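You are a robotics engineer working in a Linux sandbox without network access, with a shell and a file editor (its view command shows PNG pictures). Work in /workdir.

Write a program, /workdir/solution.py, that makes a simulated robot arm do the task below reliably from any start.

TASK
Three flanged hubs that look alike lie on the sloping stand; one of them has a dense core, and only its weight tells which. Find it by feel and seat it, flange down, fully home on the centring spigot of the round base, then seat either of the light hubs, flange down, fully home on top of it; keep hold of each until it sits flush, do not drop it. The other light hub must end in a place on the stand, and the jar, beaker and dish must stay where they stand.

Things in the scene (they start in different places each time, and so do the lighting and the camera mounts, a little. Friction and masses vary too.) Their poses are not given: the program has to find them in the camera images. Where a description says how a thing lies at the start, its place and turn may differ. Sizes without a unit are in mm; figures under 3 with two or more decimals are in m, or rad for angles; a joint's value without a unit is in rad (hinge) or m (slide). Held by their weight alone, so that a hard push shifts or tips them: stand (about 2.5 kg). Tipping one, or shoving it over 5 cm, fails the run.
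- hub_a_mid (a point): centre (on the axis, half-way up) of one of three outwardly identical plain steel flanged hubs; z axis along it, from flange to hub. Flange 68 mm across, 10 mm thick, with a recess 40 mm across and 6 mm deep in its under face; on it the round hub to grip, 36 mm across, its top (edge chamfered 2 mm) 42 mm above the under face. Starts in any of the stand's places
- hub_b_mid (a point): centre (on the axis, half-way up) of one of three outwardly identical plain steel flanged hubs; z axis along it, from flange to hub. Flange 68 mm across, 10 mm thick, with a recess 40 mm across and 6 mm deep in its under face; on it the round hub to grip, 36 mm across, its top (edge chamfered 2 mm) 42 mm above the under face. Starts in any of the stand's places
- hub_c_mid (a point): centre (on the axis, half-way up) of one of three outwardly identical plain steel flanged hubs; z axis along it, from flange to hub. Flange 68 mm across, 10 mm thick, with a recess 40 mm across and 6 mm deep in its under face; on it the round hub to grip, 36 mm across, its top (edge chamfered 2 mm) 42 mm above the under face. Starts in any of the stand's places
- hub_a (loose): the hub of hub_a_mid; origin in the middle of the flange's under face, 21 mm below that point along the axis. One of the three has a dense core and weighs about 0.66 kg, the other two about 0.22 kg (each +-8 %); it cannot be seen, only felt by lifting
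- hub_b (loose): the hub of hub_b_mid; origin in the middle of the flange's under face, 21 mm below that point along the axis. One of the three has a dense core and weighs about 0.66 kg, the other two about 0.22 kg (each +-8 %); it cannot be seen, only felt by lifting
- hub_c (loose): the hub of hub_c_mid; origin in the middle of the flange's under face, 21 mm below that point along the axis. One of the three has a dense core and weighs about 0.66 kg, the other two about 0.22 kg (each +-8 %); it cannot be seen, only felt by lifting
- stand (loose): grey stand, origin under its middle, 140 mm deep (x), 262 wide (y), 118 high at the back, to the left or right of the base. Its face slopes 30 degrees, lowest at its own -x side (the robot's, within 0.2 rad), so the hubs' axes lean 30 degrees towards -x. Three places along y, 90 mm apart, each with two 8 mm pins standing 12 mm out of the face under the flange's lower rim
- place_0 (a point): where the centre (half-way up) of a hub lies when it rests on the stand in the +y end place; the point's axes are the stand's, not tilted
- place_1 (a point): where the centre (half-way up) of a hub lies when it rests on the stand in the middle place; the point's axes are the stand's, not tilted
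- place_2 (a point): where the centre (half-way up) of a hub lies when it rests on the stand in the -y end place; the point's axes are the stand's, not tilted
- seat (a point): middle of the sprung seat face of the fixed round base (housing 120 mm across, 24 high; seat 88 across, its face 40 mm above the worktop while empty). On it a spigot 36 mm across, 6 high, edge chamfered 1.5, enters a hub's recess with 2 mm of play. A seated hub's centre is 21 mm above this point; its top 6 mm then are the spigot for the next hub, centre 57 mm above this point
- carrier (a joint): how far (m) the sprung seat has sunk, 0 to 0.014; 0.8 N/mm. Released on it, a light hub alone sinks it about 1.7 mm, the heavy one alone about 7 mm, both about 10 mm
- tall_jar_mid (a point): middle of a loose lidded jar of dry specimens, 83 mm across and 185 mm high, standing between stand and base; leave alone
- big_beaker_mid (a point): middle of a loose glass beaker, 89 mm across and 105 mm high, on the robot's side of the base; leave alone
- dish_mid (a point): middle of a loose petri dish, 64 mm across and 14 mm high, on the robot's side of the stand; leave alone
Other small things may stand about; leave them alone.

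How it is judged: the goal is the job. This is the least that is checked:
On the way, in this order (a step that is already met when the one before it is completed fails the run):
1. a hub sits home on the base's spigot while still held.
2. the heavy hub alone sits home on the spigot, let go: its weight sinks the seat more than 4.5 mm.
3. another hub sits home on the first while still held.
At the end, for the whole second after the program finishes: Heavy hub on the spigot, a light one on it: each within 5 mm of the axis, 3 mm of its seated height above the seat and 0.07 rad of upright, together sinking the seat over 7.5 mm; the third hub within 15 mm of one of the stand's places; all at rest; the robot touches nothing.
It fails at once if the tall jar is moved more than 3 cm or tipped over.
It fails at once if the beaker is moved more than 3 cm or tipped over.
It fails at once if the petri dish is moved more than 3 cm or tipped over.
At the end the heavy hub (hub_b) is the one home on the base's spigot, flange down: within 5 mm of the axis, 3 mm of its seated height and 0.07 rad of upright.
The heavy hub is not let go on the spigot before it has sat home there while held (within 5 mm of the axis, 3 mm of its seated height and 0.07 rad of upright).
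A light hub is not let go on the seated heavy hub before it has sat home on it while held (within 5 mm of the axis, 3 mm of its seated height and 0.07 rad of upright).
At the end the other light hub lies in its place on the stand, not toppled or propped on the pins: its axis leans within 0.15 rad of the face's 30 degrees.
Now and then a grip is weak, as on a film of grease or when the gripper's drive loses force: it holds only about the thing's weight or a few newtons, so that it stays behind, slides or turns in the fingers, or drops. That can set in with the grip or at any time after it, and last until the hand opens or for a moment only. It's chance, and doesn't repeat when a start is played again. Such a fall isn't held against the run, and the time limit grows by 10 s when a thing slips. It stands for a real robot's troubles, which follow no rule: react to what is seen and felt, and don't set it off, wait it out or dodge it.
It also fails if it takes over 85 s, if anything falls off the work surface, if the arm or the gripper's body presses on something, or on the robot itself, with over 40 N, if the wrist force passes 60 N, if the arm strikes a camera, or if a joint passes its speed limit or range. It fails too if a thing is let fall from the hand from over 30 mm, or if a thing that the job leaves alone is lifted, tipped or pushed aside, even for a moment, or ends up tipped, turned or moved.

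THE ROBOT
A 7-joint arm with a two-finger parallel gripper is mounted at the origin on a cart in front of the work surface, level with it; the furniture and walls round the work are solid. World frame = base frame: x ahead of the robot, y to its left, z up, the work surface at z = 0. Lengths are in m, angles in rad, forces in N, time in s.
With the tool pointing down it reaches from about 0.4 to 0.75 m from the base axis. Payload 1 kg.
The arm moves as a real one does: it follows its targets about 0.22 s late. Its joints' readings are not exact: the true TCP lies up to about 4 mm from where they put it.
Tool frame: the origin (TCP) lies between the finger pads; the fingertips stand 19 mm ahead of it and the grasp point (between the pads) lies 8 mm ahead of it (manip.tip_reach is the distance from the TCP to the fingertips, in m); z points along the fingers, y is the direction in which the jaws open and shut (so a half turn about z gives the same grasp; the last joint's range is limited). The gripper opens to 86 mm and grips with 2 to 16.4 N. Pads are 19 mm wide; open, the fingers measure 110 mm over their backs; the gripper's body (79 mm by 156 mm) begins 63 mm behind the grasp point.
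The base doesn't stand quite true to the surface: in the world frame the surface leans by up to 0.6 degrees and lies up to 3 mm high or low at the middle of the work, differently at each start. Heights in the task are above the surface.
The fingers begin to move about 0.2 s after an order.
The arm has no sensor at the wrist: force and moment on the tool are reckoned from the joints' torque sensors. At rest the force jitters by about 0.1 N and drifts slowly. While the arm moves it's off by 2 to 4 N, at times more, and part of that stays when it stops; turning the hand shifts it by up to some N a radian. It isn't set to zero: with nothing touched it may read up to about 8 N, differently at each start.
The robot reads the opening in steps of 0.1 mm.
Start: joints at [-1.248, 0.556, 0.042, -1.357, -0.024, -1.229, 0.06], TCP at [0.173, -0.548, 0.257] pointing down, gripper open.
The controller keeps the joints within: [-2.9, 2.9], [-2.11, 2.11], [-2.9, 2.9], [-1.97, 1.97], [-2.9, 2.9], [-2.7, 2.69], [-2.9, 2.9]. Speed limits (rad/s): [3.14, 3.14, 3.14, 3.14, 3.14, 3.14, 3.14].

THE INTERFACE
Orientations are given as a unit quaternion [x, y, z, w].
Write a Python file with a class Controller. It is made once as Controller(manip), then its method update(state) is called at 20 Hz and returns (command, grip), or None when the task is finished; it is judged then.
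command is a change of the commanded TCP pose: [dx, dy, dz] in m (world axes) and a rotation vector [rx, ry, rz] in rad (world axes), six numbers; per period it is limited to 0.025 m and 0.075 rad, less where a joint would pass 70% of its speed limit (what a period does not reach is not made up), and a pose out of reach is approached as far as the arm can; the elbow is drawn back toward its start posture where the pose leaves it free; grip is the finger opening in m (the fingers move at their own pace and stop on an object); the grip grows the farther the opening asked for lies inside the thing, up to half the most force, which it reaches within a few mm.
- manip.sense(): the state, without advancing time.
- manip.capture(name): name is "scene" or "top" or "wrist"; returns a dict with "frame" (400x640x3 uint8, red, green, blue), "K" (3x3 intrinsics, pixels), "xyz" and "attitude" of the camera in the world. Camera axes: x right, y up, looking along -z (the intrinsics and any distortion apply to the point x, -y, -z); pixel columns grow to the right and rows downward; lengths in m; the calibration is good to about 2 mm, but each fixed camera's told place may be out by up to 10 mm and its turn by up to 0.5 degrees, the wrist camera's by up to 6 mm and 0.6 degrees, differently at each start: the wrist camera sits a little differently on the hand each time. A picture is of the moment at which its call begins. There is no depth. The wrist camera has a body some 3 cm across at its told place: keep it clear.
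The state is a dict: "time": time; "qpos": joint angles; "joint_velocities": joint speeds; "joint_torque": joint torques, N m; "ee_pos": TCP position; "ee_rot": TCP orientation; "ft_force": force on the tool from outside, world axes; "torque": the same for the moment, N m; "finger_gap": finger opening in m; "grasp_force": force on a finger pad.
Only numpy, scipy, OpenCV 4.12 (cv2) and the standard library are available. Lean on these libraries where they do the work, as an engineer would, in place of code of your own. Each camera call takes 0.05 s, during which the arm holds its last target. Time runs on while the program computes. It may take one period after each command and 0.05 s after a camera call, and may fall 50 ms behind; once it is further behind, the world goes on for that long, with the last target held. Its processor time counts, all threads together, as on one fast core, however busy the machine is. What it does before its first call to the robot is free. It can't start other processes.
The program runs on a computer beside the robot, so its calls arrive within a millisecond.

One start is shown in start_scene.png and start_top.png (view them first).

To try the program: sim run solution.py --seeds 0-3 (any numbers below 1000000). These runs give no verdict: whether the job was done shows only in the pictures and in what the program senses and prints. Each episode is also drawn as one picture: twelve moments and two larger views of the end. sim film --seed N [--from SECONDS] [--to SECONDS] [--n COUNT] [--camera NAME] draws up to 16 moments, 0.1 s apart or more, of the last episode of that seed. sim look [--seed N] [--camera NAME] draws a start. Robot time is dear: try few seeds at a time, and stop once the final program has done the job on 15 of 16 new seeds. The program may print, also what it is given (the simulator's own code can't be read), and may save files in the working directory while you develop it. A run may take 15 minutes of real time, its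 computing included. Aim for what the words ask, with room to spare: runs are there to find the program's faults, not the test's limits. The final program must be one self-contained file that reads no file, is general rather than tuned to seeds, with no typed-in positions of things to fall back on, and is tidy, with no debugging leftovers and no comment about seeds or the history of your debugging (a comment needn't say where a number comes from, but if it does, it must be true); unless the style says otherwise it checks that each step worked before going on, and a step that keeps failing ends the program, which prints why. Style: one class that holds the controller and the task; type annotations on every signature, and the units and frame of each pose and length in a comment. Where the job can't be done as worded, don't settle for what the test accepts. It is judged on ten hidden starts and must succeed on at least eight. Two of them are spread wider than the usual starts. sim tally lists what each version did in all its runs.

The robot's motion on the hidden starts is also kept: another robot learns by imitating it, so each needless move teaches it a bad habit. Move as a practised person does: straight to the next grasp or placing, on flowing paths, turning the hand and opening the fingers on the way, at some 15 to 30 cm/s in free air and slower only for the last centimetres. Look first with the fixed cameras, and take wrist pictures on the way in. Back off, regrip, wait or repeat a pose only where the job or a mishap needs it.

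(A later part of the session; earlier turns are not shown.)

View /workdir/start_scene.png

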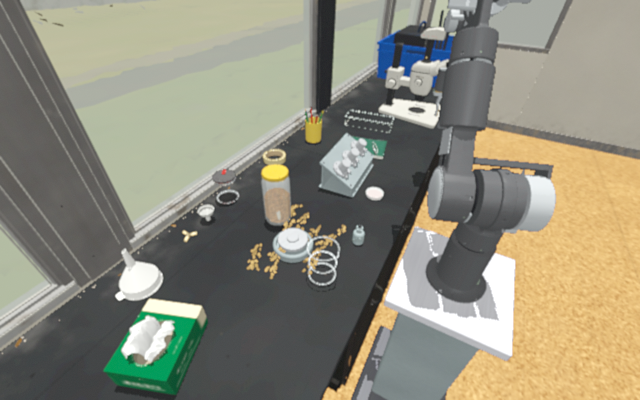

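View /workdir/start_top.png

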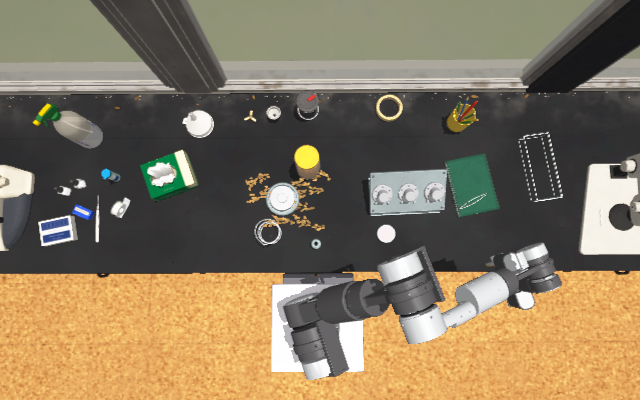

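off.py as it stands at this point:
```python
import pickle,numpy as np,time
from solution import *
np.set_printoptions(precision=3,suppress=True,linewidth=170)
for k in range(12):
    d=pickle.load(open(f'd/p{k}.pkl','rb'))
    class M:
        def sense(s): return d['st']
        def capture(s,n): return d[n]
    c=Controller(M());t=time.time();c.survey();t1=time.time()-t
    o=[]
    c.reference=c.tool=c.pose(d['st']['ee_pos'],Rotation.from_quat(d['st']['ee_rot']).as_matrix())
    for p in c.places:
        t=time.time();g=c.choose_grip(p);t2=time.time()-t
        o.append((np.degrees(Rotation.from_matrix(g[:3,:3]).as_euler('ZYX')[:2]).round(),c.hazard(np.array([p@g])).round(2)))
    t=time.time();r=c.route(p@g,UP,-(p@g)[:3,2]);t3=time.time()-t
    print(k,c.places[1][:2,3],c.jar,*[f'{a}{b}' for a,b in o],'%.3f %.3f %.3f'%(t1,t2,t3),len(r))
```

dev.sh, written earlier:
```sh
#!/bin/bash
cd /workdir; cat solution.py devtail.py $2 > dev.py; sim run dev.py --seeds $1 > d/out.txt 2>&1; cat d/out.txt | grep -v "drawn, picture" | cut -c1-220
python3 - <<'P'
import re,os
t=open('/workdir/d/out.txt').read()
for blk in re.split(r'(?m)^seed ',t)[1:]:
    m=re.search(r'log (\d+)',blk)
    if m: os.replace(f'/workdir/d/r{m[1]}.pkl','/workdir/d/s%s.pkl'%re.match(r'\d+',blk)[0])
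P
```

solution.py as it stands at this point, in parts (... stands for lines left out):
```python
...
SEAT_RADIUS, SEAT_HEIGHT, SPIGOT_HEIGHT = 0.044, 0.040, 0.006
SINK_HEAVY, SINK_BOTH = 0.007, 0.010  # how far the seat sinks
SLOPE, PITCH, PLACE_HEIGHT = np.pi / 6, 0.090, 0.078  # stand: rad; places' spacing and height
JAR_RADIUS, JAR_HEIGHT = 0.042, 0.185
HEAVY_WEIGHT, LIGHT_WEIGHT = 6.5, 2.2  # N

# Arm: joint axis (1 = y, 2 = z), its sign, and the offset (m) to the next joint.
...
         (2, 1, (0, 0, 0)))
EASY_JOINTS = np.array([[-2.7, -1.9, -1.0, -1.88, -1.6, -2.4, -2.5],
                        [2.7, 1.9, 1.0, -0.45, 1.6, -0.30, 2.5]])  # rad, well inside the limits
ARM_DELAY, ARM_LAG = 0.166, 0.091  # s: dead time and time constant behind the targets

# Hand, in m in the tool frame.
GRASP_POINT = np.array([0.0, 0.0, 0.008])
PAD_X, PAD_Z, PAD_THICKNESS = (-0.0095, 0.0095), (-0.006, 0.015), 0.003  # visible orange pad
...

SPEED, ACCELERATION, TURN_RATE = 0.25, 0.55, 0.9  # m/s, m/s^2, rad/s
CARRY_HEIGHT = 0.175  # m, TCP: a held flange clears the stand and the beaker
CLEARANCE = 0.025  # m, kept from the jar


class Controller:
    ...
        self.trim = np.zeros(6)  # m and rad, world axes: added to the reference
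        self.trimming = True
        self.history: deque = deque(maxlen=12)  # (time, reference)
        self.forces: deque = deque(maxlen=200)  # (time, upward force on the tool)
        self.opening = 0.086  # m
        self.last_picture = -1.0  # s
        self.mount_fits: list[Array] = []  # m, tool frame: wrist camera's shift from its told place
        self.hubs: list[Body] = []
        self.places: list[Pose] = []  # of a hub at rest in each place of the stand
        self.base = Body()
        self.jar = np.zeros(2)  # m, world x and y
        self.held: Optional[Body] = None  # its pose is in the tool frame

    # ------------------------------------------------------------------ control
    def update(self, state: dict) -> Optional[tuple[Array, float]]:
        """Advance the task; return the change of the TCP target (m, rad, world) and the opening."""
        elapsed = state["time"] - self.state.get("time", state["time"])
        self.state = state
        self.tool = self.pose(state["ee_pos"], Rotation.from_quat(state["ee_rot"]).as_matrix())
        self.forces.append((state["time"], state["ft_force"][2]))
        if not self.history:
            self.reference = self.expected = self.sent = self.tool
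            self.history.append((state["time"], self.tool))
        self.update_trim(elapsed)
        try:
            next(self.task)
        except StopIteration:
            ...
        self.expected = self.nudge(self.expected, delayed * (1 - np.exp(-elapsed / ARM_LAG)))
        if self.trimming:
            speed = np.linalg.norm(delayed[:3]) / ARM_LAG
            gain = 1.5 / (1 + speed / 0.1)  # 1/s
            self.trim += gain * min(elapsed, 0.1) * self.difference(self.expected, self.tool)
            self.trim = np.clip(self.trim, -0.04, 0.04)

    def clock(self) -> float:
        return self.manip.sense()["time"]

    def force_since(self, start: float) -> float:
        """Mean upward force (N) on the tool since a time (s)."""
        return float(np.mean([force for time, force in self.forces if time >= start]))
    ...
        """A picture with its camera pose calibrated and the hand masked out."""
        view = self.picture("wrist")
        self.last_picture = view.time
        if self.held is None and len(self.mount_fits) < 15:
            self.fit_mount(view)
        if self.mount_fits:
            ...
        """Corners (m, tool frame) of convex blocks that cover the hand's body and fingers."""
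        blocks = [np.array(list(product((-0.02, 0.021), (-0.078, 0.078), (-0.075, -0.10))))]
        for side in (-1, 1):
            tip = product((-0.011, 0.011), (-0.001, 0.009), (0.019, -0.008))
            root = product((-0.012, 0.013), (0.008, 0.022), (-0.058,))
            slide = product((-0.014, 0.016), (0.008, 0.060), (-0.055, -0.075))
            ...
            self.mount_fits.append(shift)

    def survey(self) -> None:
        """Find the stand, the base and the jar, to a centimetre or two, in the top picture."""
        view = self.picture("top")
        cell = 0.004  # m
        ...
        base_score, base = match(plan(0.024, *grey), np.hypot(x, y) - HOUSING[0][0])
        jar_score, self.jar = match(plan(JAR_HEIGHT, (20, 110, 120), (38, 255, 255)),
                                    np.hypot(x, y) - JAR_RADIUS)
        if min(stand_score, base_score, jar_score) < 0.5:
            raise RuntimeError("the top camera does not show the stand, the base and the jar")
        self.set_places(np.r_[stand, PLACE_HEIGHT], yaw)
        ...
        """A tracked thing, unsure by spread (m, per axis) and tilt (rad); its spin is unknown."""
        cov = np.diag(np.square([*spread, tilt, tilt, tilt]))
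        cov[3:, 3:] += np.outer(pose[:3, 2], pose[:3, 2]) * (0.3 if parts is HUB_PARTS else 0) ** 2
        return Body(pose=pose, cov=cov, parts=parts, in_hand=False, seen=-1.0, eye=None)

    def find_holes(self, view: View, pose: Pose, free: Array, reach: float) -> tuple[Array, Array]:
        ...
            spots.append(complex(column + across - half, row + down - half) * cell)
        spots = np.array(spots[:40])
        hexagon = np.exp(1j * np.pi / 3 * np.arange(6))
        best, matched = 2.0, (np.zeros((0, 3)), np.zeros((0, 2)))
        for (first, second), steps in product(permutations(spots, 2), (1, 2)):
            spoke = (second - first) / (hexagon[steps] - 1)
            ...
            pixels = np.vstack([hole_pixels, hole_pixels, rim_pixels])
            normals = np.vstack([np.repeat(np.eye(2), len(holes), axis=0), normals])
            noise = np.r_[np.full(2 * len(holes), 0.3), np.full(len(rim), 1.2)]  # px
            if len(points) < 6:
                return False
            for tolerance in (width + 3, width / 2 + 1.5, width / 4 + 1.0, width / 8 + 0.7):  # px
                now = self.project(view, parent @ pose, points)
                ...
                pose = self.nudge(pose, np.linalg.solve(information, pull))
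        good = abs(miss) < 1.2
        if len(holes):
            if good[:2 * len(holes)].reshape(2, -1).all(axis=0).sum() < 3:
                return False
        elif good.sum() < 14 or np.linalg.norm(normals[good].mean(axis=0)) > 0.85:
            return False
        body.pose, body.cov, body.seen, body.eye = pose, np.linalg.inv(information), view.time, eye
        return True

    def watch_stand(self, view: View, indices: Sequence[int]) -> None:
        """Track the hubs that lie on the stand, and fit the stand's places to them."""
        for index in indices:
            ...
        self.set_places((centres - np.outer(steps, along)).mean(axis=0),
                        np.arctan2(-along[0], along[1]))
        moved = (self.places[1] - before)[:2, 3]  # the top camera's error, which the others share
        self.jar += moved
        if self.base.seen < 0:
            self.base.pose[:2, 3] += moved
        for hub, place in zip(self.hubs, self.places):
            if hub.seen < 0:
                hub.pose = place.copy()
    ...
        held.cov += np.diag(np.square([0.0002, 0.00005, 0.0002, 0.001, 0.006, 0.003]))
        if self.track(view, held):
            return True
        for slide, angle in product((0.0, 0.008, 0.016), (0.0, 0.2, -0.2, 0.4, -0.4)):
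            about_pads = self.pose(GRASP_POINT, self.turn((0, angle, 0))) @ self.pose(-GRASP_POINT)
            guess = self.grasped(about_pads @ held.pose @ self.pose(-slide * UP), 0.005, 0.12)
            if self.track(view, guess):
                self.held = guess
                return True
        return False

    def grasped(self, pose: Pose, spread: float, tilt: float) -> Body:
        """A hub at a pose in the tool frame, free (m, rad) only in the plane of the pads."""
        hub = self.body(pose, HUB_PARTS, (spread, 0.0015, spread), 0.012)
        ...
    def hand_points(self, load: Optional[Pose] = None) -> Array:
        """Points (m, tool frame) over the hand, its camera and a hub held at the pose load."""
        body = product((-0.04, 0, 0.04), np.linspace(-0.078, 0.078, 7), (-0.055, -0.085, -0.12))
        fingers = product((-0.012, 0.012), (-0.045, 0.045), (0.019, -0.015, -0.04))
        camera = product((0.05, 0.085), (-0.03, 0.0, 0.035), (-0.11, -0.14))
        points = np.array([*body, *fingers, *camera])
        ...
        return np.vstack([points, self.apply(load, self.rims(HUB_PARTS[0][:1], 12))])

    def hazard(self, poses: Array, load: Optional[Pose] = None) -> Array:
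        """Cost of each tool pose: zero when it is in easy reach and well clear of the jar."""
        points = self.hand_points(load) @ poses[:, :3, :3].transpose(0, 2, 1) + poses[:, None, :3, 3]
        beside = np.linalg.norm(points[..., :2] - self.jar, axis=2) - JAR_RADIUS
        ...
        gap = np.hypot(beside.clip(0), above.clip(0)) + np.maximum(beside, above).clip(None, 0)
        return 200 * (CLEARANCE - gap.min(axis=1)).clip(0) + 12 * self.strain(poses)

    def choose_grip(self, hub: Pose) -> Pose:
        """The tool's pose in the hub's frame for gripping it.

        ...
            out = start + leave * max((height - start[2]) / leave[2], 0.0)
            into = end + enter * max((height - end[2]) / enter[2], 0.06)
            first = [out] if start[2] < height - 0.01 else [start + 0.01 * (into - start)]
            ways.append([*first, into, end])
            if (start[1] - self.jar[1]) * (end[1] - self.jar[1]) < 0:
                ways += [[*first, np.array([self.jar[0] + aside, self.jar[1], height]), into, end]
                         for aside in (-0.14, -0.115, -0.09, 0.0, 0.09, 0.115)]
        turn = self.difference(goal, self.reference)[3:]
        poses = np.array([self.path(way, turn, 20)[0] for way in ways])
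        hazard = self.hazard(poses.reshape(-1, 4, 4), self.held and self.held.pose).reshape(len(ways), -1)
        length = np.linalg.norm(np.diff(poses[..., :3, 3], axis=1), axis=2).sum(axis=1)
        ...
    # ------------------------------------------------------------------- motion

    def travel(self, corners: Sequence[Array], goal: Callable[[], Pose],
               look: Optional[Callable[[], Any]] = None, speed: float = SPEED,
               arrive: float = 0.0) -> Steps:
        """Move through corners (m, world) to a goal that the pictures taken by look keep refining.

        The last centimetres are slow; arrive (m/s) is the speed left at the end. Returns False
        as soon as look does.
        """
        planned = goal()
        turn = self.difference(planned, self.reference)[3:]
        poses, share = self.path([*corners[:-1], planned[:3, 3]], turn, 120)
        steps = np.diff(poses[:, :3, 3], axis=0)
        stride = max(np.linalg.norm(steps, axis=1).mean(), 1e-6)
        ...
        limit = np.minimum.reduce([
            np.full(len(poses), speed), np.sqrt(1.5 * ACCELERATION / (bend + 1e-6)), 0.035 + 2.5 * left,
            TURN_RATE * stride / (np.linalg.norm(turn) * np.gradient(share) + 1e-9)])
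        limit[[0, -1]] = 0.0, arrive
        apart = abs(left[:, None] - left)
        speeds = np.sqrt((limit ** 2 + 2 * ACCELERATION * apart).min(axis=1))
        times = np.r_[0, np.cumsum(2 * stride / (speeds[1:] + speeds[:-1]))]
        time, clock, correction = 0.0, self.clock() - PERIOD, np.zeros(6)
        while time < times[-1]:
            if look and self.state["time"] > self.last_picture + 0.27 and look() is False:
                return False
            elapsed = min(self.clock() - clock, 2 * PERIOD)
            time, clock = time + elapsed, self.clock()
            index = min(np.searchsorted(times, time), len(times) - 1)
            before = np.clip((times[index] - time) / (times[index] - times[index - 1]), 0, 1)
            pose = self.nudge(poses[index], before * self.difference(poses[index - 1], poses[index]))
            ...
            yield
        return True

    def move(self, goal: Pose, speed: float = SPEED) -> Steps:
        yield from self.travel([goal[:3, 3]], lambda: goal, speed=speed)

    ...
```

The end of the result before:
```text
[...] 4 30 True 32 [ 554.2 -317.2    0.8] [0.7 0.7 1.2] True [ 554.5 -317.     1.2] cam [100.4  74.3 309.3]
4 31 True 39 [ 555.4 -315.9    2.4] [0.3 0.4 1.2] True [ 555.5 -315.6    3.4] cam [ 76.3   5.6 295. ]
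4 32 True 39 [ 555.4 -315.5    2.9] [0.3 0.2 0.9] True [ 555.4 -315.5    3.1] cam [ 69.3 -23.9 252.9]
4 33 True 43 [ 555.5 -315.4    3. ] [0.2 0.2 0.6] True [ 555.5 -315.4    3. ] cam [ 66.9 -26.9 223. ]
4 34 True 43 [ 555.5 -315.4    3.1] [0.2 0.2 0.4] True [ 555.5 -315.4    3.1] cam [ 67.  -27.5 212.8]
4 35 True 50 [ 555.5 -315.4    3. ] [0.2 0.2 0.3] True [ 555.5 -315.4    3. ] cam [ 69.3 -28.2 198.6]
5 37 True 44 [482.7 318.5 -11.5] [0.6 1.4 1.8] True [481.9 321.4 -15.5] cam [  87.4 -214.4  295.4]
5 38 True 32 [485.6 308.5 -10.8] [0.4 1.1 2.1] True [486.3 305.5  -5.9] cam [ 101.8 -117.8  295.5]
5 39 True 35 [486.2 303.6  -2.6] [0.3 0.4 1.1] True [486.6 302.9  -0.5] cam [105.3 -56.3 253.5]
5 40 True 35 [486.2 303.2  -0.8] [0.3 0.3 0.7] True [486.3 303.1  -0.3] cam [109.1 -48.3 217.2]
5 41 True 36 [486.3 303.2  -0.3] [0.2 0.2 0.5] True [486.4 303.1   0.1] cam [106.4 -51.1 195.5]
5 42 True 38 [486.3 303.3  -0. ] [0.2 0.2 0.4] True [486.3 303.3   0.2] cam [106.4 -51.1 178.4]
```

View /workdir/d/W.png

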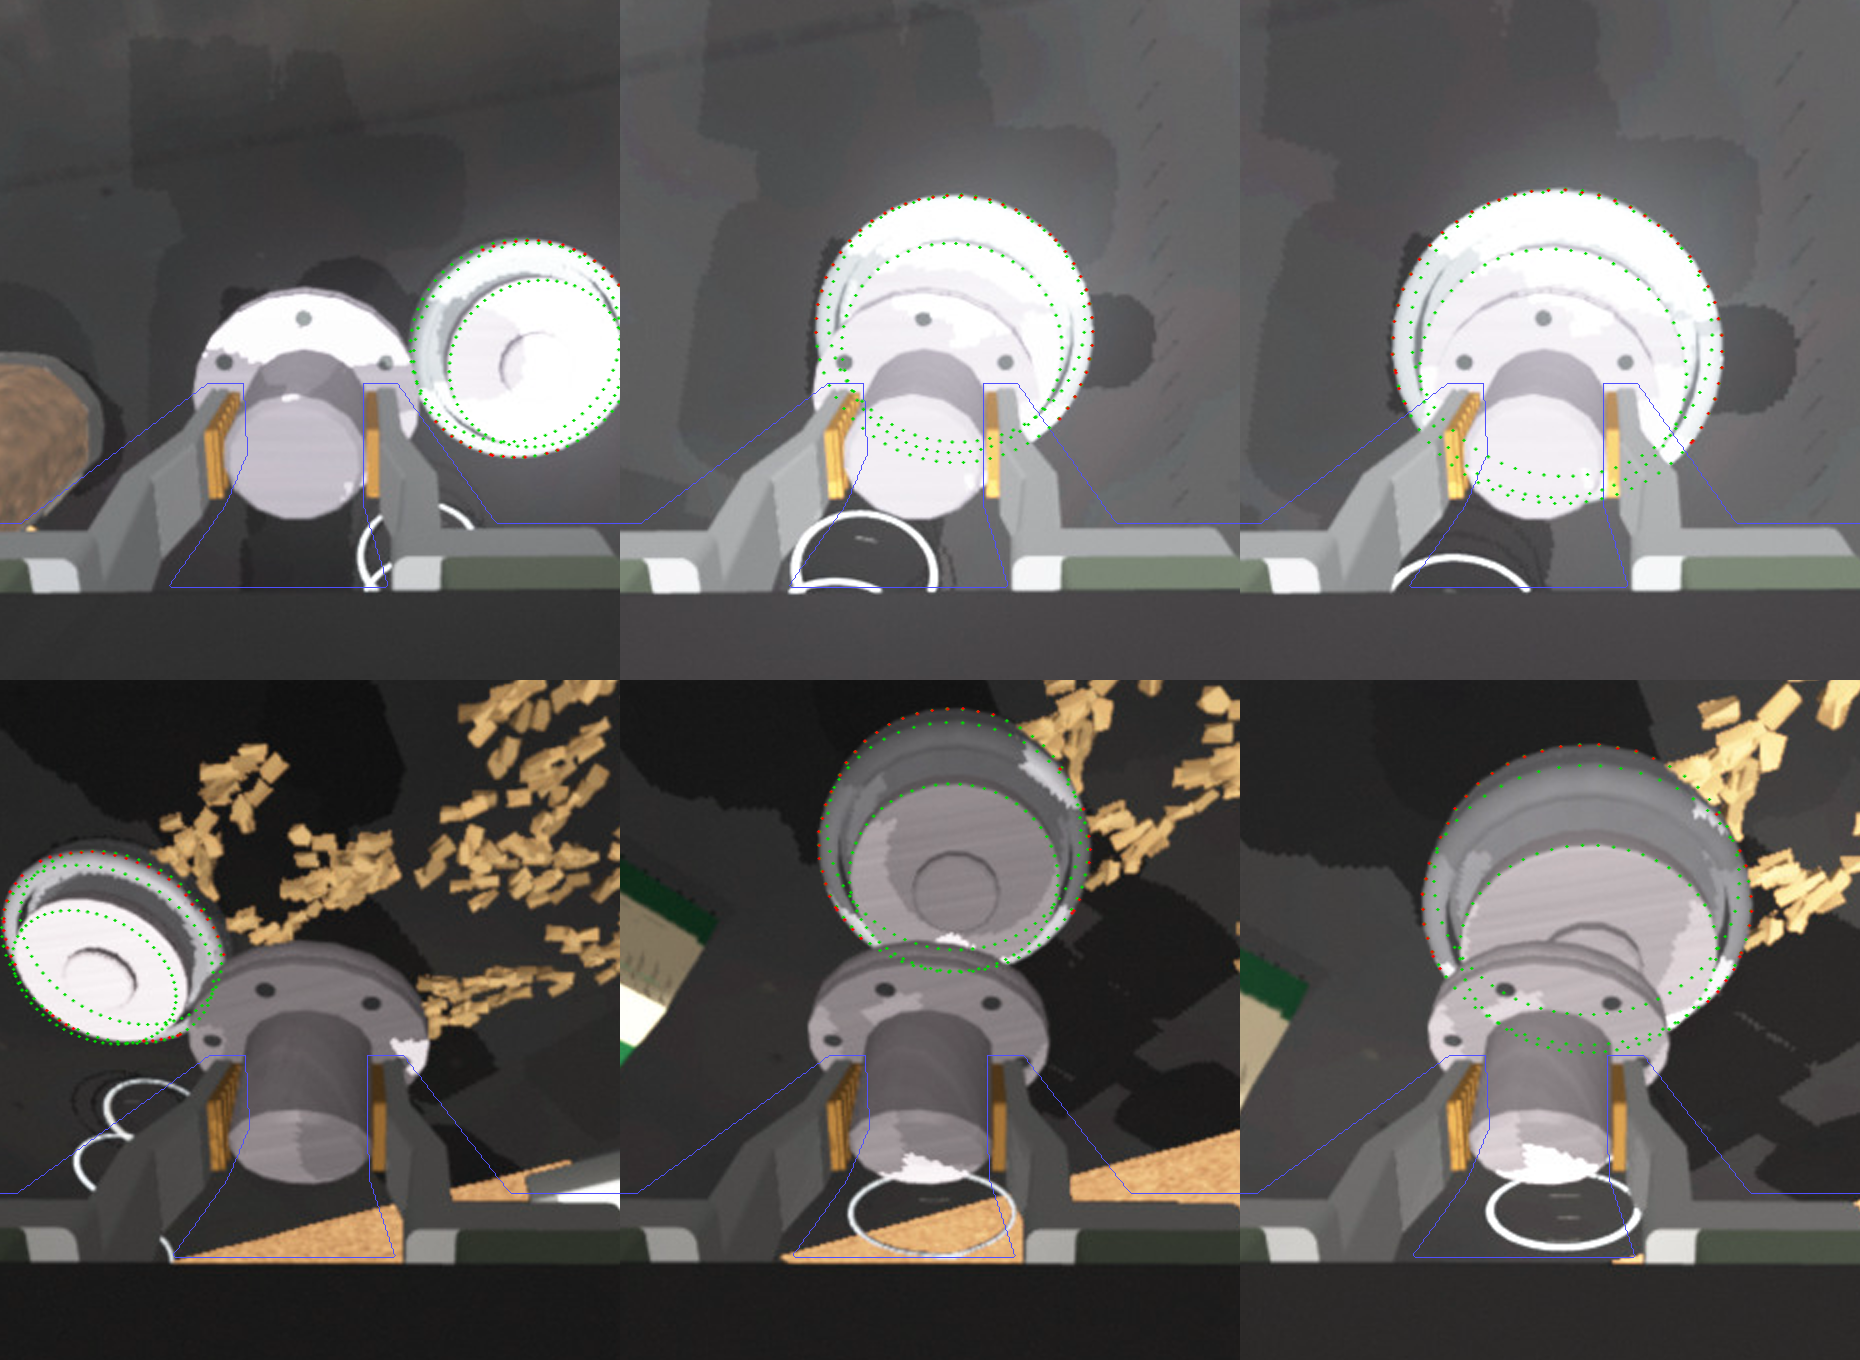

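```bash
cd /workdir; python3 - <<'E'
s=open('solution.py').read()
def rep(a,b):
    global s
    assert s.count(a)==1,(s.count(a),a)
    s=s.replace(a,b)
def between(a,b,new):
    global s
    i=s.index(a);j=s.index(b,i) if b else len(s)
    s=s[:i]+new+s[j:]
rep("JAR_RADIUS, JAR_HEIGHT = 0.042, 0.185\nHEAVY_WEIGHT, LIGHT_WEIGHT = 6.5, 2.2  # N",
"STAND_HALF = np.array([0.070, 0.131])  # half its depth and width\nJAR_RADIUS, JAR_HEIGHT, BEAKER_RADIUS, BEAKER_HEIGHT = 0.042, 0.185, 0.045, 0.105\nHEAVY_WEIGHT, LIGHT_WEIGHT = 6.5, 2.2  # N")
rep("ARM_DELAY, ARM_LAG = 0.166, 0.091  # s: dead time and time constant behind the targets\n",
"ARM_DELAY, ARM_LAG = 0.166, 0.091  # s: dead time and time constant behind the targets\nDRAG = 0.55  # N: the force reading's error against the direction of travel\n")
rep("CLEARANCE = 0.025  # m, kept from the jar\n","TEST_LIFT = 0.025  # m, for weighing\nPICTURE_INTERVAL = 0.3  # s\nTRIES = 4  # of any one step\n")
rep("        self.forces: deque = deque(maxlen=200)  # (time, upward force on the tool)\n","        self.forces: deque = deque(maxlen=60)  # (time, upward force in N, worth, tool pose)\n")
rep("        self.jar = np.zeros(2)  # m, world x and y\n","        self.jar, self.beaker = np.zeros(2), np.zeros(2)  # m, world x and y\n        self.on_stand = [0, 1, 2]  # the hubs that belong there\n        self.untouched = True  # no hub has been gripped yet\n")
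rep("""        self.state = state
        self.tool = self.pose(state["ee_pos"], Rotation.from_quat(state["ee_rot"]).as_matrix())
        self.forces.append((state["time"], state["ft_force"][2]))
        if not self.history:
            self.reference = self.expected = self.sent = self.tool
            self.history.append((state["time"], self.tool))
        self.update_trim(elapsed)
""","""        self.state, before = state, self.tool
        self.tool = self.pose(state["ee_pos"], Rotation.from_quat(state["ee_rot"]).as_matrix())
        if self.history:
            self.update_trim(elapsed)
            self.record_force((self.tool - before)[:3, 3] / max(elapsed, 1e-3))
        else:
            self.reference = self.expected = self.sent = self.tool
            self.history.append((state["time"], self.tool))
""")
rep("            gain = 1.5 / (1 + speed / 0.1)  # 1/s\n","            gain = max(1.5 / (1 + (speed / 0.04) ** 2), 1.5 / (1 + self.state[\"time\"] ** 2 / 3))  # 1/s\n")
between("    def force_since","    # -----",'''    def record_force(self, velocity: Array) -> None:
        """Keep the upward force. Its error averages out only while the joints move."""
        force = self.state["ft_force"][2] + DRAG * velocity[2] / np.hypot(np.linalg.norm(velocity), 0.01)
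        worth = np.clip(np.linalg.norm(self.state["joint_velocities"]) / 0.2, 0.05, 1.0)
        self.forces.append((self.state["time"], force, worth, self.tool))

    def mean_force(self, start: float, lowest: float = -np.inf) -> float:
        """Upward force (N) since a time (s), with the hand turned as now and above a height (m)."""
        samples = [(force, worth) for time, force, worth, tool in self.forces
                   if time >= start and tool[2, 3] > lowest
                   and np.linalg.norm(tool[:3, :3] - self.tool[:3, :3]) < 0.2]
        forces, worths = np.transpose(samples or [self.forces[-1][1:3]])
        return float(np.average(forces, weights=worths))

''')
rep("len(self.mount_fits) < 15","len(self.mount_fits) < 11")
rep("tip = product((-0.011, 0.011), (-0.001, 0.009), (0.019, -0.008))","tip = product((-0.0105, 0.0105), (-0.001, 0.008), (0.017, -0.008))")
rep("""        if min(stand_score""","""        near_base = np.linalg.norm(grid - base + (0.14, 0.0), axis=2) < 0.13
        near_base &= np.linalg.norm(grid - base, axis=2) > HOUSING[0][0] + 0.015
        _, self.beaker = match(plan(BEAKER_HEIGHT, *grey) * near_base,
                               abs(np.hypot(x, y) - BEAKER_RADIUS + 0.002) - 0.003)
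        if min(stand_score""")
rep("Find the stand, the base and the jar, to a centimetre or two, in the top picture.","Find the stand, base, jar and beaker, to a centimetre or two, in the top picture.")
rep("best, matched = 2.0, (np.zeros((0, 3)), np.zeros((0, 2)))","best, matched = 1.2 if reach < 0.007 else 2.0, (np.zeros((0, 3)), np.zeros((0, 2)))")
rep("""            if len(points) < 6:
""","""            if len(points) < 4:
""")
rep(".all(axis=0).sum() < 3:",".all(axis=0).sum() < min(len(holes), 3):")
rep("        body.pose, body.cov, body.seen, body.eye = pose, np.linalg.inv(information), view.time, eye\n","        body.pose, body.cov, body.seen, body.eye = pose, np.linalg.inv(information), view.time, eye\n        body.holes = len(holes)\n")
rep("seen=-1.0, eye=None)","seen=-1.0, eye=None, holes=0)")
between("    def watch_stand","        centres =",'''    def watch_stand(self, view: View) -> None:
        """Track the hubs that lie on the stand; until one is moved, fit the places to them."""
        seen = [index for index in self.on_stand if self.track(view, self.hubs[index])]
        if len(seen) < 2 or not self.untouched:
            return
''')
rep("""        self.jar += moved
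        if self.base.seen < 0:
            self.base.pose[:2, 3] += moved
""","""        self.jar, self.beaker = self.jar + moved, self.beaker + moved
        self.base.pose[:2, 3] += moved
""")
rep("product((0.0, 0.008, 0.016), (0.0, 0.2, -0.2, 0.4, -0.4))","product((0.0, 0.008, 0.016, 0.024), (0.0, 0.25, -0.25, 0.5, -0.5))")
rep("""            if self.track(view, guess):
                self.held = guess
""","""            if self.track(view, guess) and guess.holes > 2:
                self.held = guess
""")
rep("    def grasped(",'''    def search(self, view: View, index: int, near: Array) -> bool:
        """Look for a fallen hub standing flange down on the stand, base or bench near a point (m)."""
        others = [hub.pose[:3, 3] for hub in self.hubs if hub is not self.hubs[index]]
        steps = np.array(list(product(np.arange(-0.2, 0.21, 0.04), repeat=2)))
        seat = self.base.pose[:3, 3] + (SEAT_HEIGHT - SINK_HEAVY / 2) * UP
        flat = [self.pose(np.r_[near[:2] + step, 0.0]) for step in steps]
        flat += [self.places[1] @ self.pose(np.r_[step, 0.0]) for step in steps
                 if np.all(abs(step) < STAND_HALF)]
        perches = [*self.places, self.pose(seat), self.pose(seat + HUB_STEP * UP)]
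        perched = [perch @ self.pose(0.004 * UP, self.turn((*tilt, 0))) for perch in perches
                   for tilt in ((0, 0), (0.3, 0), (-0.3, 0), (0, 0.3), (0, -0.3))]
        found = []
        for pose, tilt in [*product(perched, [0.15]), *product(flat, [0.03])]:
            guess = self.body(pose, HUB_PARTS, (0.011, 0.011, 0.006), tilt)
            if (np.linalg.norm(pose[:2, 3] - near[:2]) < 0.25 and self.track(view, guess)
                    and np.linalg.norm(guess.pose[:3, 3] - others, axis=1).min() > 0.025):
                found.append(guess)
        if found:
            self.hubs[index] = max(found, key=lambda hub: hub.holes)
        return bool(found)

    def place_of(self, hub: Pose) -> Optional[Pose]:
        """The place of the stand in which a hub lies flat, if any."""
        for place in self.places:
            if np.linalg.norm((hub - place)[:3, 3]) < 0.010 and hub[:3, 2] @ place[:3, 2] > np.cos(0.1):
                return place
        return None

    def grasped(''')
between('''        """Cost of each tool pose''',"    def choose_grip",'''        """Cost of each tool pose: zero when it is in easy reach and clear of everything."""
        points = self.hand_points(load) @ poses[:, :3, :3].transpose(0, 2, 1) + poses[:, None, :3, 3]
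        lack = np.zeros(points.shape[:2])  # m of clearance
        for centre, radius, height, margin in (
                (self.jar, JAR_RADIUS, JAR_HEIGHT, 0.025),
                (self.beaker, BEAKER_RADIUS, BEAKER_HEIGHT, 0.02),
                (self.base.pose[:2, 3], HOUSING[0][0], SEAT_HEIGHT - 0.01, 0.005)):
            beside = np.linalg.norm(points[..., :2] - centre, axis=2) - radius
            above = points[..., 2] - height
            gap = np.hypot(beside.clip(0), above.clip(0)) + np.maximum(beside, above).clip(None, 0)
            lack = np.maximum(lack, margin - gap)
        face = self.places[1]
        local, (sin, cos) = points - face[:3, 3], face[:2, 1] * (-1, 1)
        beside = (abs(local[..., :2] @ [[cos, -sin], [sin, cos]]) - STAND_HALF).max(axis=2)
        lack = np.maximum(lack, np.minimum(0.015 - beside, -local @ face[:3, 2]))
        lack = np.maximum(lack, -points[..., 2])
        return 200 * lack.max(axis=1) + 12 * self.strain(poses)

''')
rep("fingers = product((-0.012, 0.012), (-0.045, 0.045), (0.019, -0.015, -0.04))","fingers = [*product((-0.01, 0.01), (-0.038, 0.038), (0.019, -0.005)),\n                   *product((-0.012, 0.012), (-0.05, 0.05), (-0.03,))]")
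rep("""            if look and self.state["time"] > self.last_picture + 0.27 and look() is False:
                return False
            elapsed = min(self.clock() - clock, 2 * PERIOD)
            time, clock = time + elapsed, self.clock()
""","""            due = self.last_picture + PICTURE_INTERVAL - PERIOD / 2 if look else np.inf
            if self.state["time"] > due:
                look()
                due = np.inf
            if self.held and not self.gripping():
                return False
            now = self.clock()
            now += PERIOD / 2 * (now + PERIOD > due)  # lead a little into the next picture's pause
            elapsed = min(now - clock, 2 * PERIOD)
            time, clock = time + elapsed, now
""")
rep("""        The last centimetres are slow; arrive (m/s) is the speed left at the end. Returns False
        as soon as look does.
""","""        The last centimetres are slow. Returns False as soon as a held hub is lost.
""")
rep("""speed: float = SPEED,
               arrive: float = 0.0) -> Steps:""","speed: float = SPEED) -> Steps:")
rep("limit[[0, -1]] = 0.0, arrive","limit[[0, -1]] = 0.0")
rep("[*corners[:-1], planned[:3, 3]]","[*corners, planned[:3, 3]]")
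rep("ways.append([*first, into, end])","ways.append([*first, into])")
rep("height]), into, end]","height]), into]")
rep("self.path(way, turn, 20)","self.path([*way, end], turn, 20)")
between("    def move(",None,'''    def move(self, goal: Pose, look: Optional[Callable[[], Any]] = None,
             speed: float = SPEED) -> Steps:
        return (yield from self.travel([], lambda: goal, look, speed))

    def wait(self, duration: float) -> Steps:
        end = self.state["time"] + duration
        while self.state["time"] < end - 1e-3:
            yield

    def settle(self, goal: Callable[[], Pose], tolerance: Any, patience: float) -> Steps:
        """Stay on a goal until the tool is within a tolerance (m, per world axis) of it."""
        end = self.state["time"] + patience
        while (self.state["time"] < end
               and np.linalg.norm((goal() - self.tool)[:3, 3] / tolerance) > 1):
            self.reference = self.nudge(self.reference, 0.5 * self.difference(goal(), self.reference))
            yield

    def gripping(self) -> bool:
        return abs(self.state["finger_gap"] - HUB_WIDTH) < 0.005

    def close_hand(self) -> Steps:
        """Shut the fingers and wait until they have stopped."""
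        self.opening = SHUT
        end, gap = self.state["time"] + 1.2, np.inf
        while self.state["time"] < end and not (self.state["grasp_force"] > 0.5
                                                and gap - self.state["finger_gap"] < 0.0003):
            gap = self.state["finger_gap"]
            self.trimming = gap > HUB_WIDTH + 0.006
            yield
        self.trimming = True

    def release(self, index: int) -> Steps:
        """Open the fingers, and note where the hub is left."""
        pose = self.tool @ self.held.pose
        self.hubs[index] = self.body(pose, HUB_PARTS, (0.003, 0.003, 0.003), 0.08)
        self.held, self.opening, self.trimming = None, OPEN, False
        end = self.state["time"] + 1.5
        while self.state["finger_gap"] < HUB_WIDTH + 0.006:
            if self.state["time"] > end:
                raise RuntimeError("the fingers do not open")
            yield
        self.trimming = True

    # --------------------------------------------------------------------- task

    def reach(self, index: int) -> Steps:
        """Bring the open fingers round a hub, watching it on the way; return whether it was seen."""
        def lying() -> Pose:
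            hub = self.hubs[index].pose
            place = self.place_of(hub)
            rotation = self.swing(UP, hub[:3, 2]) if place is None else place[:3, :3]
            return self.pose(hub[:3, 3], rotation)

        def goal() -> Pose:
            return lying() @ grip

        def look() -> None:
            view = self.wrist_picture()
            if np.linalg.norm((goal() - self.tool)[:2, 3]) < 0.25:
                self.watch_stand(view)
                if index not in self.on_stand:
                    self.track(view, self.hubs[index])

        grip, started = self.choose_grip(lying()), self.state["time"]
        self.opening = OPEN
        start, end, leave, enter = (self.reference[:3, 3], goal()[:3, 3],
                                    -self.reference[:3, 2], -goal()[:3, 2])
        if np.linalg.norm(np.cross(start - end, enter)) < 0.016:  # already over it
            corners = []
        elif np.linalg.norm(end - start) < 0.2 and abs(end[2] - start[2]) < 0.03:  # next to it
            corners = [start + 0.06 * leave, end + 0.06 * enter]
        else:
            corners = self.route(goal(), leave, enter)
        yield from self.travel(corners, goal, look)
        yield from self.settle(goal, 0.003, 1.0)
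        if self.hubs[index].seen < started:
            look()
        return self.hubs[index].seen >= started

    def find_again(self, index: int) -> Steps:
        """Find a hub that has left the fingers, from here or from higher up."""
        near = self.tool[:3, 3]
        self.held, self.opening = None, OPEN
        print(f"{self.state['time']:.1f} s: hub lost, looking for it")
        for height in (0.0, 0.2, 0.28):  # m
            if height:
                heading = np.arctan2(near[1], near[0])
                upright = self.turn(heading * UP) @ self.turn((np.pi, 0, 0))
                yield from self.move(self.pose(np.r_[near[:2], max(height, near[2])], upright))
            yield from self.wait(0.5)
            if self.search(self.wrist_picture(), index, near):
                print('found', self.hubs[index].pose[:3,3], self.hubs[index].pose[:3,2], self.hubs[index].holes)
                return
        raise RuntimeError("a hub fell and is not to be seen standing on its flange")

    def slipped(self, before: Pose) -> bool:
        """Whether the held hub has left the pose (tool frame) that it had."""
        return (np.linalg.norm((self.held.pose - before)[:3, 3]) > 0.004
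                or self.held.pose[:3, 2] @ before[:3, 2] < np.cos(0.1))

    def fetch(self, index: int, weigh: bool) -> Steps:
        """Grip a hub and lift it clear; return its weight (N) and the pose it lay in."""
        undecided = (HEAVY_WEIGHT + LIGHT_WEIGHT) / 2
        for _ in range(TRIES):
            if not (yield from self.reach(index)):
                yield from self.find_again(index)
                continue
            empty = self.mean_force(self.state["time"] - 1.8)
            self.untouched = False
            yield from self.close_hand()
            if not self.gripping():
                yield from self.find_again(index)
                continue
            self.held = self.grasped(np.linalg.inv(self.tool) @ self.hubs[index].pose, 0.001, 0.02)
            self.watch_held(self.wrist_picture())
            gripped, rest = self.held.pose, self.tool @ self.held.pose
            start, clear, low = self.state["time"], self.tool[2, 3] + 0.004, self.reference
            yield from self.move(self.shifted(low, TEST_LIFT * UP), speed=0.06)
            yield from self.wait(0.15)
            weight = empty - self.mean_force(start, clear)
            ok = self.watch_held(self.wrist_picture())
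            print(f"{self.state['time']:.1f} hub {index} w {weight:.2f} seen {ok} {self.held.holes} slip {(1000*self.difference(self.held.pose, gripped)).round(1)} F {self.state['grasp_force']:.1f} gap {self.state['finger_gap']:.4f} inhand {(1000*gripped[:3,3]).round(1)}")
            if weigh and abs(weight - undecided) < 1.0 and not self.slipped(gripped):
                for height in (0.008, TEST_LIFT):  # heft it once more
                    yield from self.move(self.shifted(low, height * UP), speed=0.06)
                yield from self.wait(0.15)
                weight = empty - self.mean_force(start, clear)
                self.watch_held(self.wrist_picture())
                print('hefted', weight)
            if not self.gripping():
                yield from self.find_again(index)
            elif self.slipped(gripped):
                print(f"{self.state['time']:.1f} s: the hub slips, gripping again")
                if not (yield from self.set_down(index, rest, [])):
                    yield from self.find_again(index)
            else:
                return weight, rest
        raise RuntimeError("a hub could not be gripped and lifted")

    def set_down(self, index: int, rest: Pose, corners: Optional[list[Array]]) -> Steps:
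        """Lay the held hub in a pose and let go; return False if it is lost on the way.

        With no corners to pass, the hand keeps its turn, and the support rights a hub that has
        turned between the pads. If corners is None, a route is planned.
        """
        if corners is None:
            goal = self.carrying(rest[:3, 3], rest[:3, 2], self.tool[:3, :3])
            corners = self.route(goal, UP, UP)
        else:
            pinch = (GRASP_POINT - self.held.pose[:3, 3]) @ self.held.pose[:3, 2] * UP  # hub frame
            goal = self.shifted(self.tool, self.apply(rest, pinch)
                                - self.apply(self.tool @ self.held.pose, pinch))
        goal = self.shifted(goal, 0.0015 * UP)
        if not (yield from self.travel(corners, lambda: goal)):
            return False
        yield from self.settle(lambda: goal, 0.004, 0.8)
        yield from self.release(index)
        self.hubs[index] = self.body(rest, HUB_PARTS, (0.004, 0.004, 0.004), 0.08)
        return True

    def put_back(self, index: int, rest: Pose) -> Steps:
        """Return the held hub, which was lifted from the pose rest, to a place on the stand."""
        for _ in range(TRIES):
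            if self.place_of(rest) is None:
                done = yield from self.set_down(index, self.places[index] @ self.pose((0.002, 0, 0)), None)
            else:
                done = yield from self.set_down(index, rest, [])
            if done:
                return
            yield from self.find_again(index)
            if self.place_of(self.hubs[index].pose) is not None:
                return
            _, rest = yield from self.fetch(index, False)
        raise RuntimeError("a light hub could not be put back on the stand")

    def seat(self, index: int, below: Optional[Body]) -> Steps:
        """Carry the held hub to the base, press it home there or on the hub below, and let go.

        Returns False if the hub is lost on the way.
        """
        def support() -> Array:
            if below is None:
                return self.base.pose[:3, 3] + SEAT_HEIGHT * UP
            return below.pose[:3, 3] + HUB_STEP * UP

        def hover() -> Pose:
            return self.carrying(support() + aside + (SPIGOT_HEIGHT + 0.005) * UP, UP, heading)

        def home() -> Pose:
            return self.carrying(support() + aside - sink * UP, UP, heading)

        def look() -> None:
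            view = self.wrist_picture()
            self.watch_held(view)
            if np.linalg.norm((self.tool @ self.held.pose)[:2, 3] - support()[:2]) < 0.12:
                self.track(view, below or self.base, [self.held])

        sink, weight = ((SINK_HEAVY, HEAVY_WEIGHT) if below is None
                        else (SINK_BOTH - SINK_HEAVY, LIGHT_WEIGHT))
        heading = self.choose_heading(support())
        for attempt, aside in enumerate(0.002 * np.array([(0, 0, 0), (0, 0, 0), (1, 0, 0), (-1, 0, 0),
                                                          (0, 1, 0), (0, -1, 0)])):
            over_it = np.linalg.norm((hover() - self.tool)[:2, 3]) < 0.025
            corners = [] if over_it else self.route(hover(), UP, UP)
            if not (yield from self.travel(corners, hover, look)):
                return False
            if below is None and self.base.seen < 0:
                raise RuntimeError("the wrist camera does not find the base")
            t0=self.state['time']
            yield from self.settle(hover, (0.001, 0.001, 0.008), 1.5)
            carried = self.mean_force(self.state["time"] - 1.5)
            t1=self.state['time']
            if not (yield from self.travel([], home, speed=0.03)):
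                return False
            yield from self.settle(home, (0.004, 0.004, 0.0012), 1.0)
            ok=self.watch_held(self.wrist_picture())
            pressed = self.mean_force(self.state["time"] - 0.1) - carried
            hub = self.tool @ self.held.pose
            off = hub[:3, 3] - support() + sink * UP
            print(f"{self.state['time']:.1f} settle {t1-t0:.1f} pressed {pressed:.2f} off {(1000*off).round(1)} axis {hub[:2,2].round(3)} {ok} {self.held.holes}")
            if not self.gripping():
                return False
            if (np.linalg.norm(off[:2]) < 0.003 and off[2] < 0.0025 and hub[2, 2] > np.cos(0.05)
                    and pressed < weight + 3.5):
                yield from self.release(index)
                return True
        raise RuntimeError("the hub does not go home on its spigot")

    def stack(self, index: int, below: Optional[Body]) -> Steps:
        """Seat the held hub, fetching it again if it falls or does not sit right when let go."""
        if index in self.on_stand:
            self.on_stand.remove(index)
        for _ in range(TRIES):
            if (yield from self.seat(index, below)):
                hub, under = self.hubs[index], (below or self.base).pose[:3, 3]
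                height = HUB_STEP + SINK_HEAVY - SINK_BOTH if below else SEAT_HEIGHT - SINK_HEAVY
                seen = self.track(self.wrist_picture(), hub)
                off = hub.pose[:3, 3] - under - height * UP
                print('released', seen, hub.holes, (1000*off).round(1), hub.pose[:2,2].round(3))
                if np.linalg.norm(off[:2]) < 0.004 and off[2] < 0.005 and hub.pose[2, 2] > np.cos(0.08):
                    return
            else:
                yield from self.find_again(index)
            yield from self.fetch(index, False)
        raise RuntimeError("a hub could not be seated")

    def find_heavy(self) -> Steps:
        """Weigh the hubs, the farthest from the jar first; return the heavy one's index, holding it."""
        order = sorted(range(3), key=lambda i: -np.linalg.norm(self.places[i][:2, 3] - self.jar))
        for index in order + order[1::-1] + order[2:]:
            weight, rest = yield from self.fetch(index, True)
            if weight > (HEAVY_WEIGHT + LIGHT_WEIGHT) / 2:
                return index
            yield from self.put_back(index, rest)
        raise RuntimeError("none of the hubs feels heavy")

    def effort(self, index: int) -> float:
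        """Cost of fetching a hub from the stand; one that is out of its place should be taken."""
        place = self.place_of(self.hubs[index].pose)
        if place is None:
            return -1.0
        grip = self.choose_grip(place)
        return np.linalg.norm((place - self.tool)[:3, 3]) + 0.1 * (1 - grip[0, 0]) * 3

    def run(self) -> Steps:
        self.survey()
        heavy = yield from self.find_heavy()
        yield from self.stack(heavy, None)
        light = min(self.on_stand, key=self.effort)
        yield from self.fetch(light, False)
        yield from self.stack(light, self.hubs[heavy])
        spare = self.on_stand[0]
        if self.place_of(self.hubs[spare].pose) is None:
            _, rest = yield from self.fetch(spare, False)
            yield from self.put_back(spare, rest)
        yield from self.move(self.reference @ self.pose(-0.06 * UP))
        yield from self.wait(0.25)
        print('mount', (1000*np.median(self.mount_fits, axis=0)).round(1), 'spare', (1000*self.difference(self.hubs[spare].pose, self.places[spare])).round(1))
''')
open('solution.py','w').write(s)
E
python3 off.py; ./dev.sh 4-7
```

```text
0 [0.534 0.244] [ 0.58  -0.012] [0. 0.][0.] [ 0. 10.][0.] [ 0. 20.][0.] 0.303 0.034 0.051 3
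1 [ 0.62  -0.206] [0.568 0.024] [0. 0.][0.] [0. 0.][0.] [0. 0.][0.] 0.292 0.036 0.012 2
2 [ 0.586 -0.318] [0.54 0.  ] [0. 0.][0.] [0. 0.][0.] [0. 0.][0.] 0.286 0.017 0.005 2
3 [0.638 0.218] [ 0.612 -0.004] [0. 0.][0.] [0. 0.][0.] [20.  5.][0.] 0.204 0.019 0.028 3
4 [0.562 0.174] [ 0.544 -0.032] [0. 5.][0.] [ 0. 15.][0.] [60. 25.][0.] 0.201 0.017 0.026 3
5 [ 0.444 -0.198] [ 0.608 -0.032] [ 0. 35.][0.] [-20.  25.][0.] [-20.  15.][0.] 0.196 0.017 0.005 2
6 [0.546 0.21 ] [ 0.528 -0.028] [0. 5.][0.] [ 0. 15.][0.] [ 0. 20.][0.] 0.191 0.017 0.026 3
7 [ 0.648 -0.218] [0.576 0.008] [-30.  10.][0.] [0. 5.][0.] [0. 0.][0.] 0.203 0.017 0.005 2
8 [0.534 0.206] [ 0.538 -0.004] [ 0. 10.][0.] [ 0. 15.][0.] [50. 30.][0.] 0.197 0.018 0.027 3
9 [ 0.488 -0.282] [0.62  0.036] [-30.  15.][0.] [0. 5.][0.] [0. 0.][0.] 0.198 0.018 0.006 2
10 [0.548 0.266] [0.552 0.   ] [0. 0.][0.] [ 0. 10.][0.] [ 0. 15.][0.] 0.201 0.017 0.026 3
11 [0.616 0.172] [ 0.516 -0.012] [0. 0.][0.] [0. 5.][0.] [50. 15.][0.] 0.202 0.018 0.027 3
seed 4: ran (54.53 s, 0.53 s of it while the program computed)
  peaks (forces smoothed over 0.04 s; joint_speed as a share of its limit): {'wrist_N': 10.76, 'joint_speed': 0.32}
  printed:
    6.8 hub 0 w 1.66 seen True 3 slip [ 2.6 -0.1  5.4  1.3 -2.4  3.2] F 8.2 gap 0.0358 inhand [-0.8  0.3 34.4]
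    6.8 s: the hub slips, gripping again
    9.3 hub 0 w 0.06 seen True 3 slip [-0.1  0.   0.1 -1.   0.3 -0.7] F 8.2 gap 0.0358 inhand [ 3.1  0.1 35.6]
    13.5 hub 1 w 1.41 seen True 3 slip [0.  0.  0.  0.3 1.6 0.2] F 8.2 gap 0.0358 inhand [ 6.3  0.2 34.9]
    18.1 hub 2 w 7.05 seen True 3 slip [  -3.8   -0.2    1.   -11.9 -175.5  -57.9] F 8.2 gap 0.0355 inhand [11.7  0.3 32.7]
    18.1 s: the hub slips, gripping again
    20.8 hub 2 w 2.06 seen True 3 slip [ 0.2 -0.   0.1  2.5  8.6  0.2] F 8.2 gap 0.0358 inhand [11.6 -0.1 33.3]
    25.2 hub 1 w -0.66 seen True 3 slip [-11.3   0.7  24.1   1.1 -53.6  76. ] F 2.2 gap 0.0266 inhand [ 5.9 -0.2 34.2]
    25.2 s: hub lost, looking for it
    found [0.57409075 0.17135181 0.08568436] [-0.4908012   0.05559209  0.86949623] 4
    27.9 hub 1 w 3.10 seen True 3 slip [ 0.3 -0.   0.  -0.7  5.5  0.1] F 8.2 gap 0.0356 inhand [ 5.8 -0.  34.8]
    32.1 hub 0 w 0.88 seen True 3 slip [-0.1  0.   0.1 -1.1 -1.1  0.1] F 8.2 gap 0.0358 inhand [ 2.2  0.2 36.1]
    36.9 hub 2 w 6.69 seen True 3 slip [ 0.  -0.2  0.2  4.3 -7.4 -4.8] F 8.2 gap 0.0355 inhand [12.2  0.4 32.9]
    41.9 settle 0.4 pressed 6.76 off [0.2 0.2 1.2] axis [-0.     0.001] True 3
    released True 3 [0.3 0.1 1.3] [0.001 0.008]
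    47.0 hub 1 w 1.79 seen True 3 slip [-0.   0.   0.1 -1.  -0.7 -0. ] F 8.2 gap 0.0356 inhand [ 5.7 -0.2 34.2]
    51.6 settle 0.1 pressed 2.80 off [ 1.5 -0.6  0.8] axis [-0.011  0.004] True 3
    released True 3 [ 1.4 -0.6  0.4] [ 0.015 -0.004]
    mount [-1.1 -0.6 -4.5] spare [  0.4   0.7   0.2  10.2  -1.  -18.9]
    log 42991
seed 5: ran (28.33 s, 0.18 s of it while the program computed)
  peaks (forces smoothed over 0.04 s; joint_speed as a share of its limit): {'wrist_N': 6.82, 'joint_speed': 0.24}
  printed:
    3.9 hub 2 w 2.07 seen True 3 slip [-0.   0.  -0.1  1.1 -2.5 -0.2] F 8.2 gap 0.0359 inhand [ 9.3  0.2 34. ]
    8.1 hub 1 w 2.33 seen True 3 slip [ 0.5  0.   0.1 -1.  11.   0.5] F 8.2 gap 0.0355 inhand [11.9 -0.  33.7]
    12.3 hub 0 w 6.38 seen True 3 slip [ 1.   0.1  0.3 -3.7 21.1  3.2] F 8.2 gap 0.0359 inhand [14.  -0.1 32.1]
    16.2 settle 0.1 pressed 6.94 off [ 0.4 -0.8  1.5] axis [ 0.006 -0.001] True 3
    released True 3 [ 1.9 -1.9  3.9] [-0.021  0.004]
    21.4 hub 1 w 2.13 seen True 3 slip [0.4 0.  0.1 0.3 9.  1.5] F 8.2 gap 0.0355 inhand [11.7 -0.  33.6]
    25.5 settle 0.2 pressed 1.60 off [-0.5  0.3  1.1] axis [0.002 0.001] True 3
    released True 3 [-0.3  0.2  0.4] [ 0.001 -0.005]
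    mount [-4.5 -2.  -1.8] spare [-0.4  0.5 -1.7 -8.5  4.9  7.9]
    log 9394
seed 6: ran (26.72 s, 0.32 s of it while the program computed)
  peaks (forces smoothed over 0.04 s; joint_speed as a share of its limit): {'wrist_N': 11.56, 'joint_speed': 0.29}
  printed:
    7.0 hub 0 w 4.33 seen True 3 slip [-12.5   0.   20.8  -1.5 -60.6  -0.2] F 8.1 gap 0.0326 inhand [ 1.9 -0.  34.7]
    7.0 s: the hub slips, gripping again
    9.5 hub 0 w 6.28 seen True 3 slip [-0.3  0.1  0.6 -3.3 -2.4  9.2] F 8.2 gap 0.0358 inhand [ 2.6 -0.5 36.1]
    14.2 settle 0.0 pressed 7.76 off [ 0.6 -1.4  1.1] axis [-0.009  0.003] True 3
    released True 4 [0.1 0.6 2.4] [-0.007 -0.049]
    19.5 hub 2 w 1.64 seen True 3 slip [-0.  -0.1  0.3  1.3  2.9  0.5] F 8.2 gap 0.0358 inhand [10.5 -0.1 33.8]
    23.9 settle 0.1 pressed 2.15 off [-0.1 -0.7  1.1] axis [-0.001  0.002] True 3
    released True 3 [ 0.  -0.8 -0. ] [0.006 0.004]
    mount [ 0.2 -2.5  5.3] spare [-0.1 -0.8  0.4  7.2  5.9 -0.9]
    log 26976
seed 7: ran (20.88 s, 0.23 s of it while the program computed)
  peaks (forces smoothed over 0.04 s; joint_speed as a share of its limit): {'wrist_N': 6.37, 'joint_speed': 0.26}
  printed:
    4.5 hub 2 w 6.07 seen True 3 slip [-0.7  0.1  0.4  0.1 -2.4 -1.7] F 8.2 gap 0.0358 inhand [-1.2  0.2 35.8]
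    9.4 settle 0.2 pressed 6.80 off [ 0.5 -1.3  1. ] axis [-0.005  0.002] True 2
    released False 0 [ 0.5 -1.3  1. ] [-0.005  0.002]
    14.3 hub 0 w 2.67 seen True 2 slip [ 0.1 -0.1  0.2  1.4  2.8 -0.1] F 8.2 gap 0.0356 inhand [ 4.2 -0.2 36.2]
    18.0 settle 0.2 pressed 3.30 off [ 0.  -0.3  1. ] axis [-0.002  0.002] True 2
    released False 0 [ 0.  -0.3  1. ] [-0.002  0.002]
    mount [0.4 1.2 1.4] spare [ 1.   0.2  0.8  6.8 -3.8  3.1]
    log 23062
4 run
```

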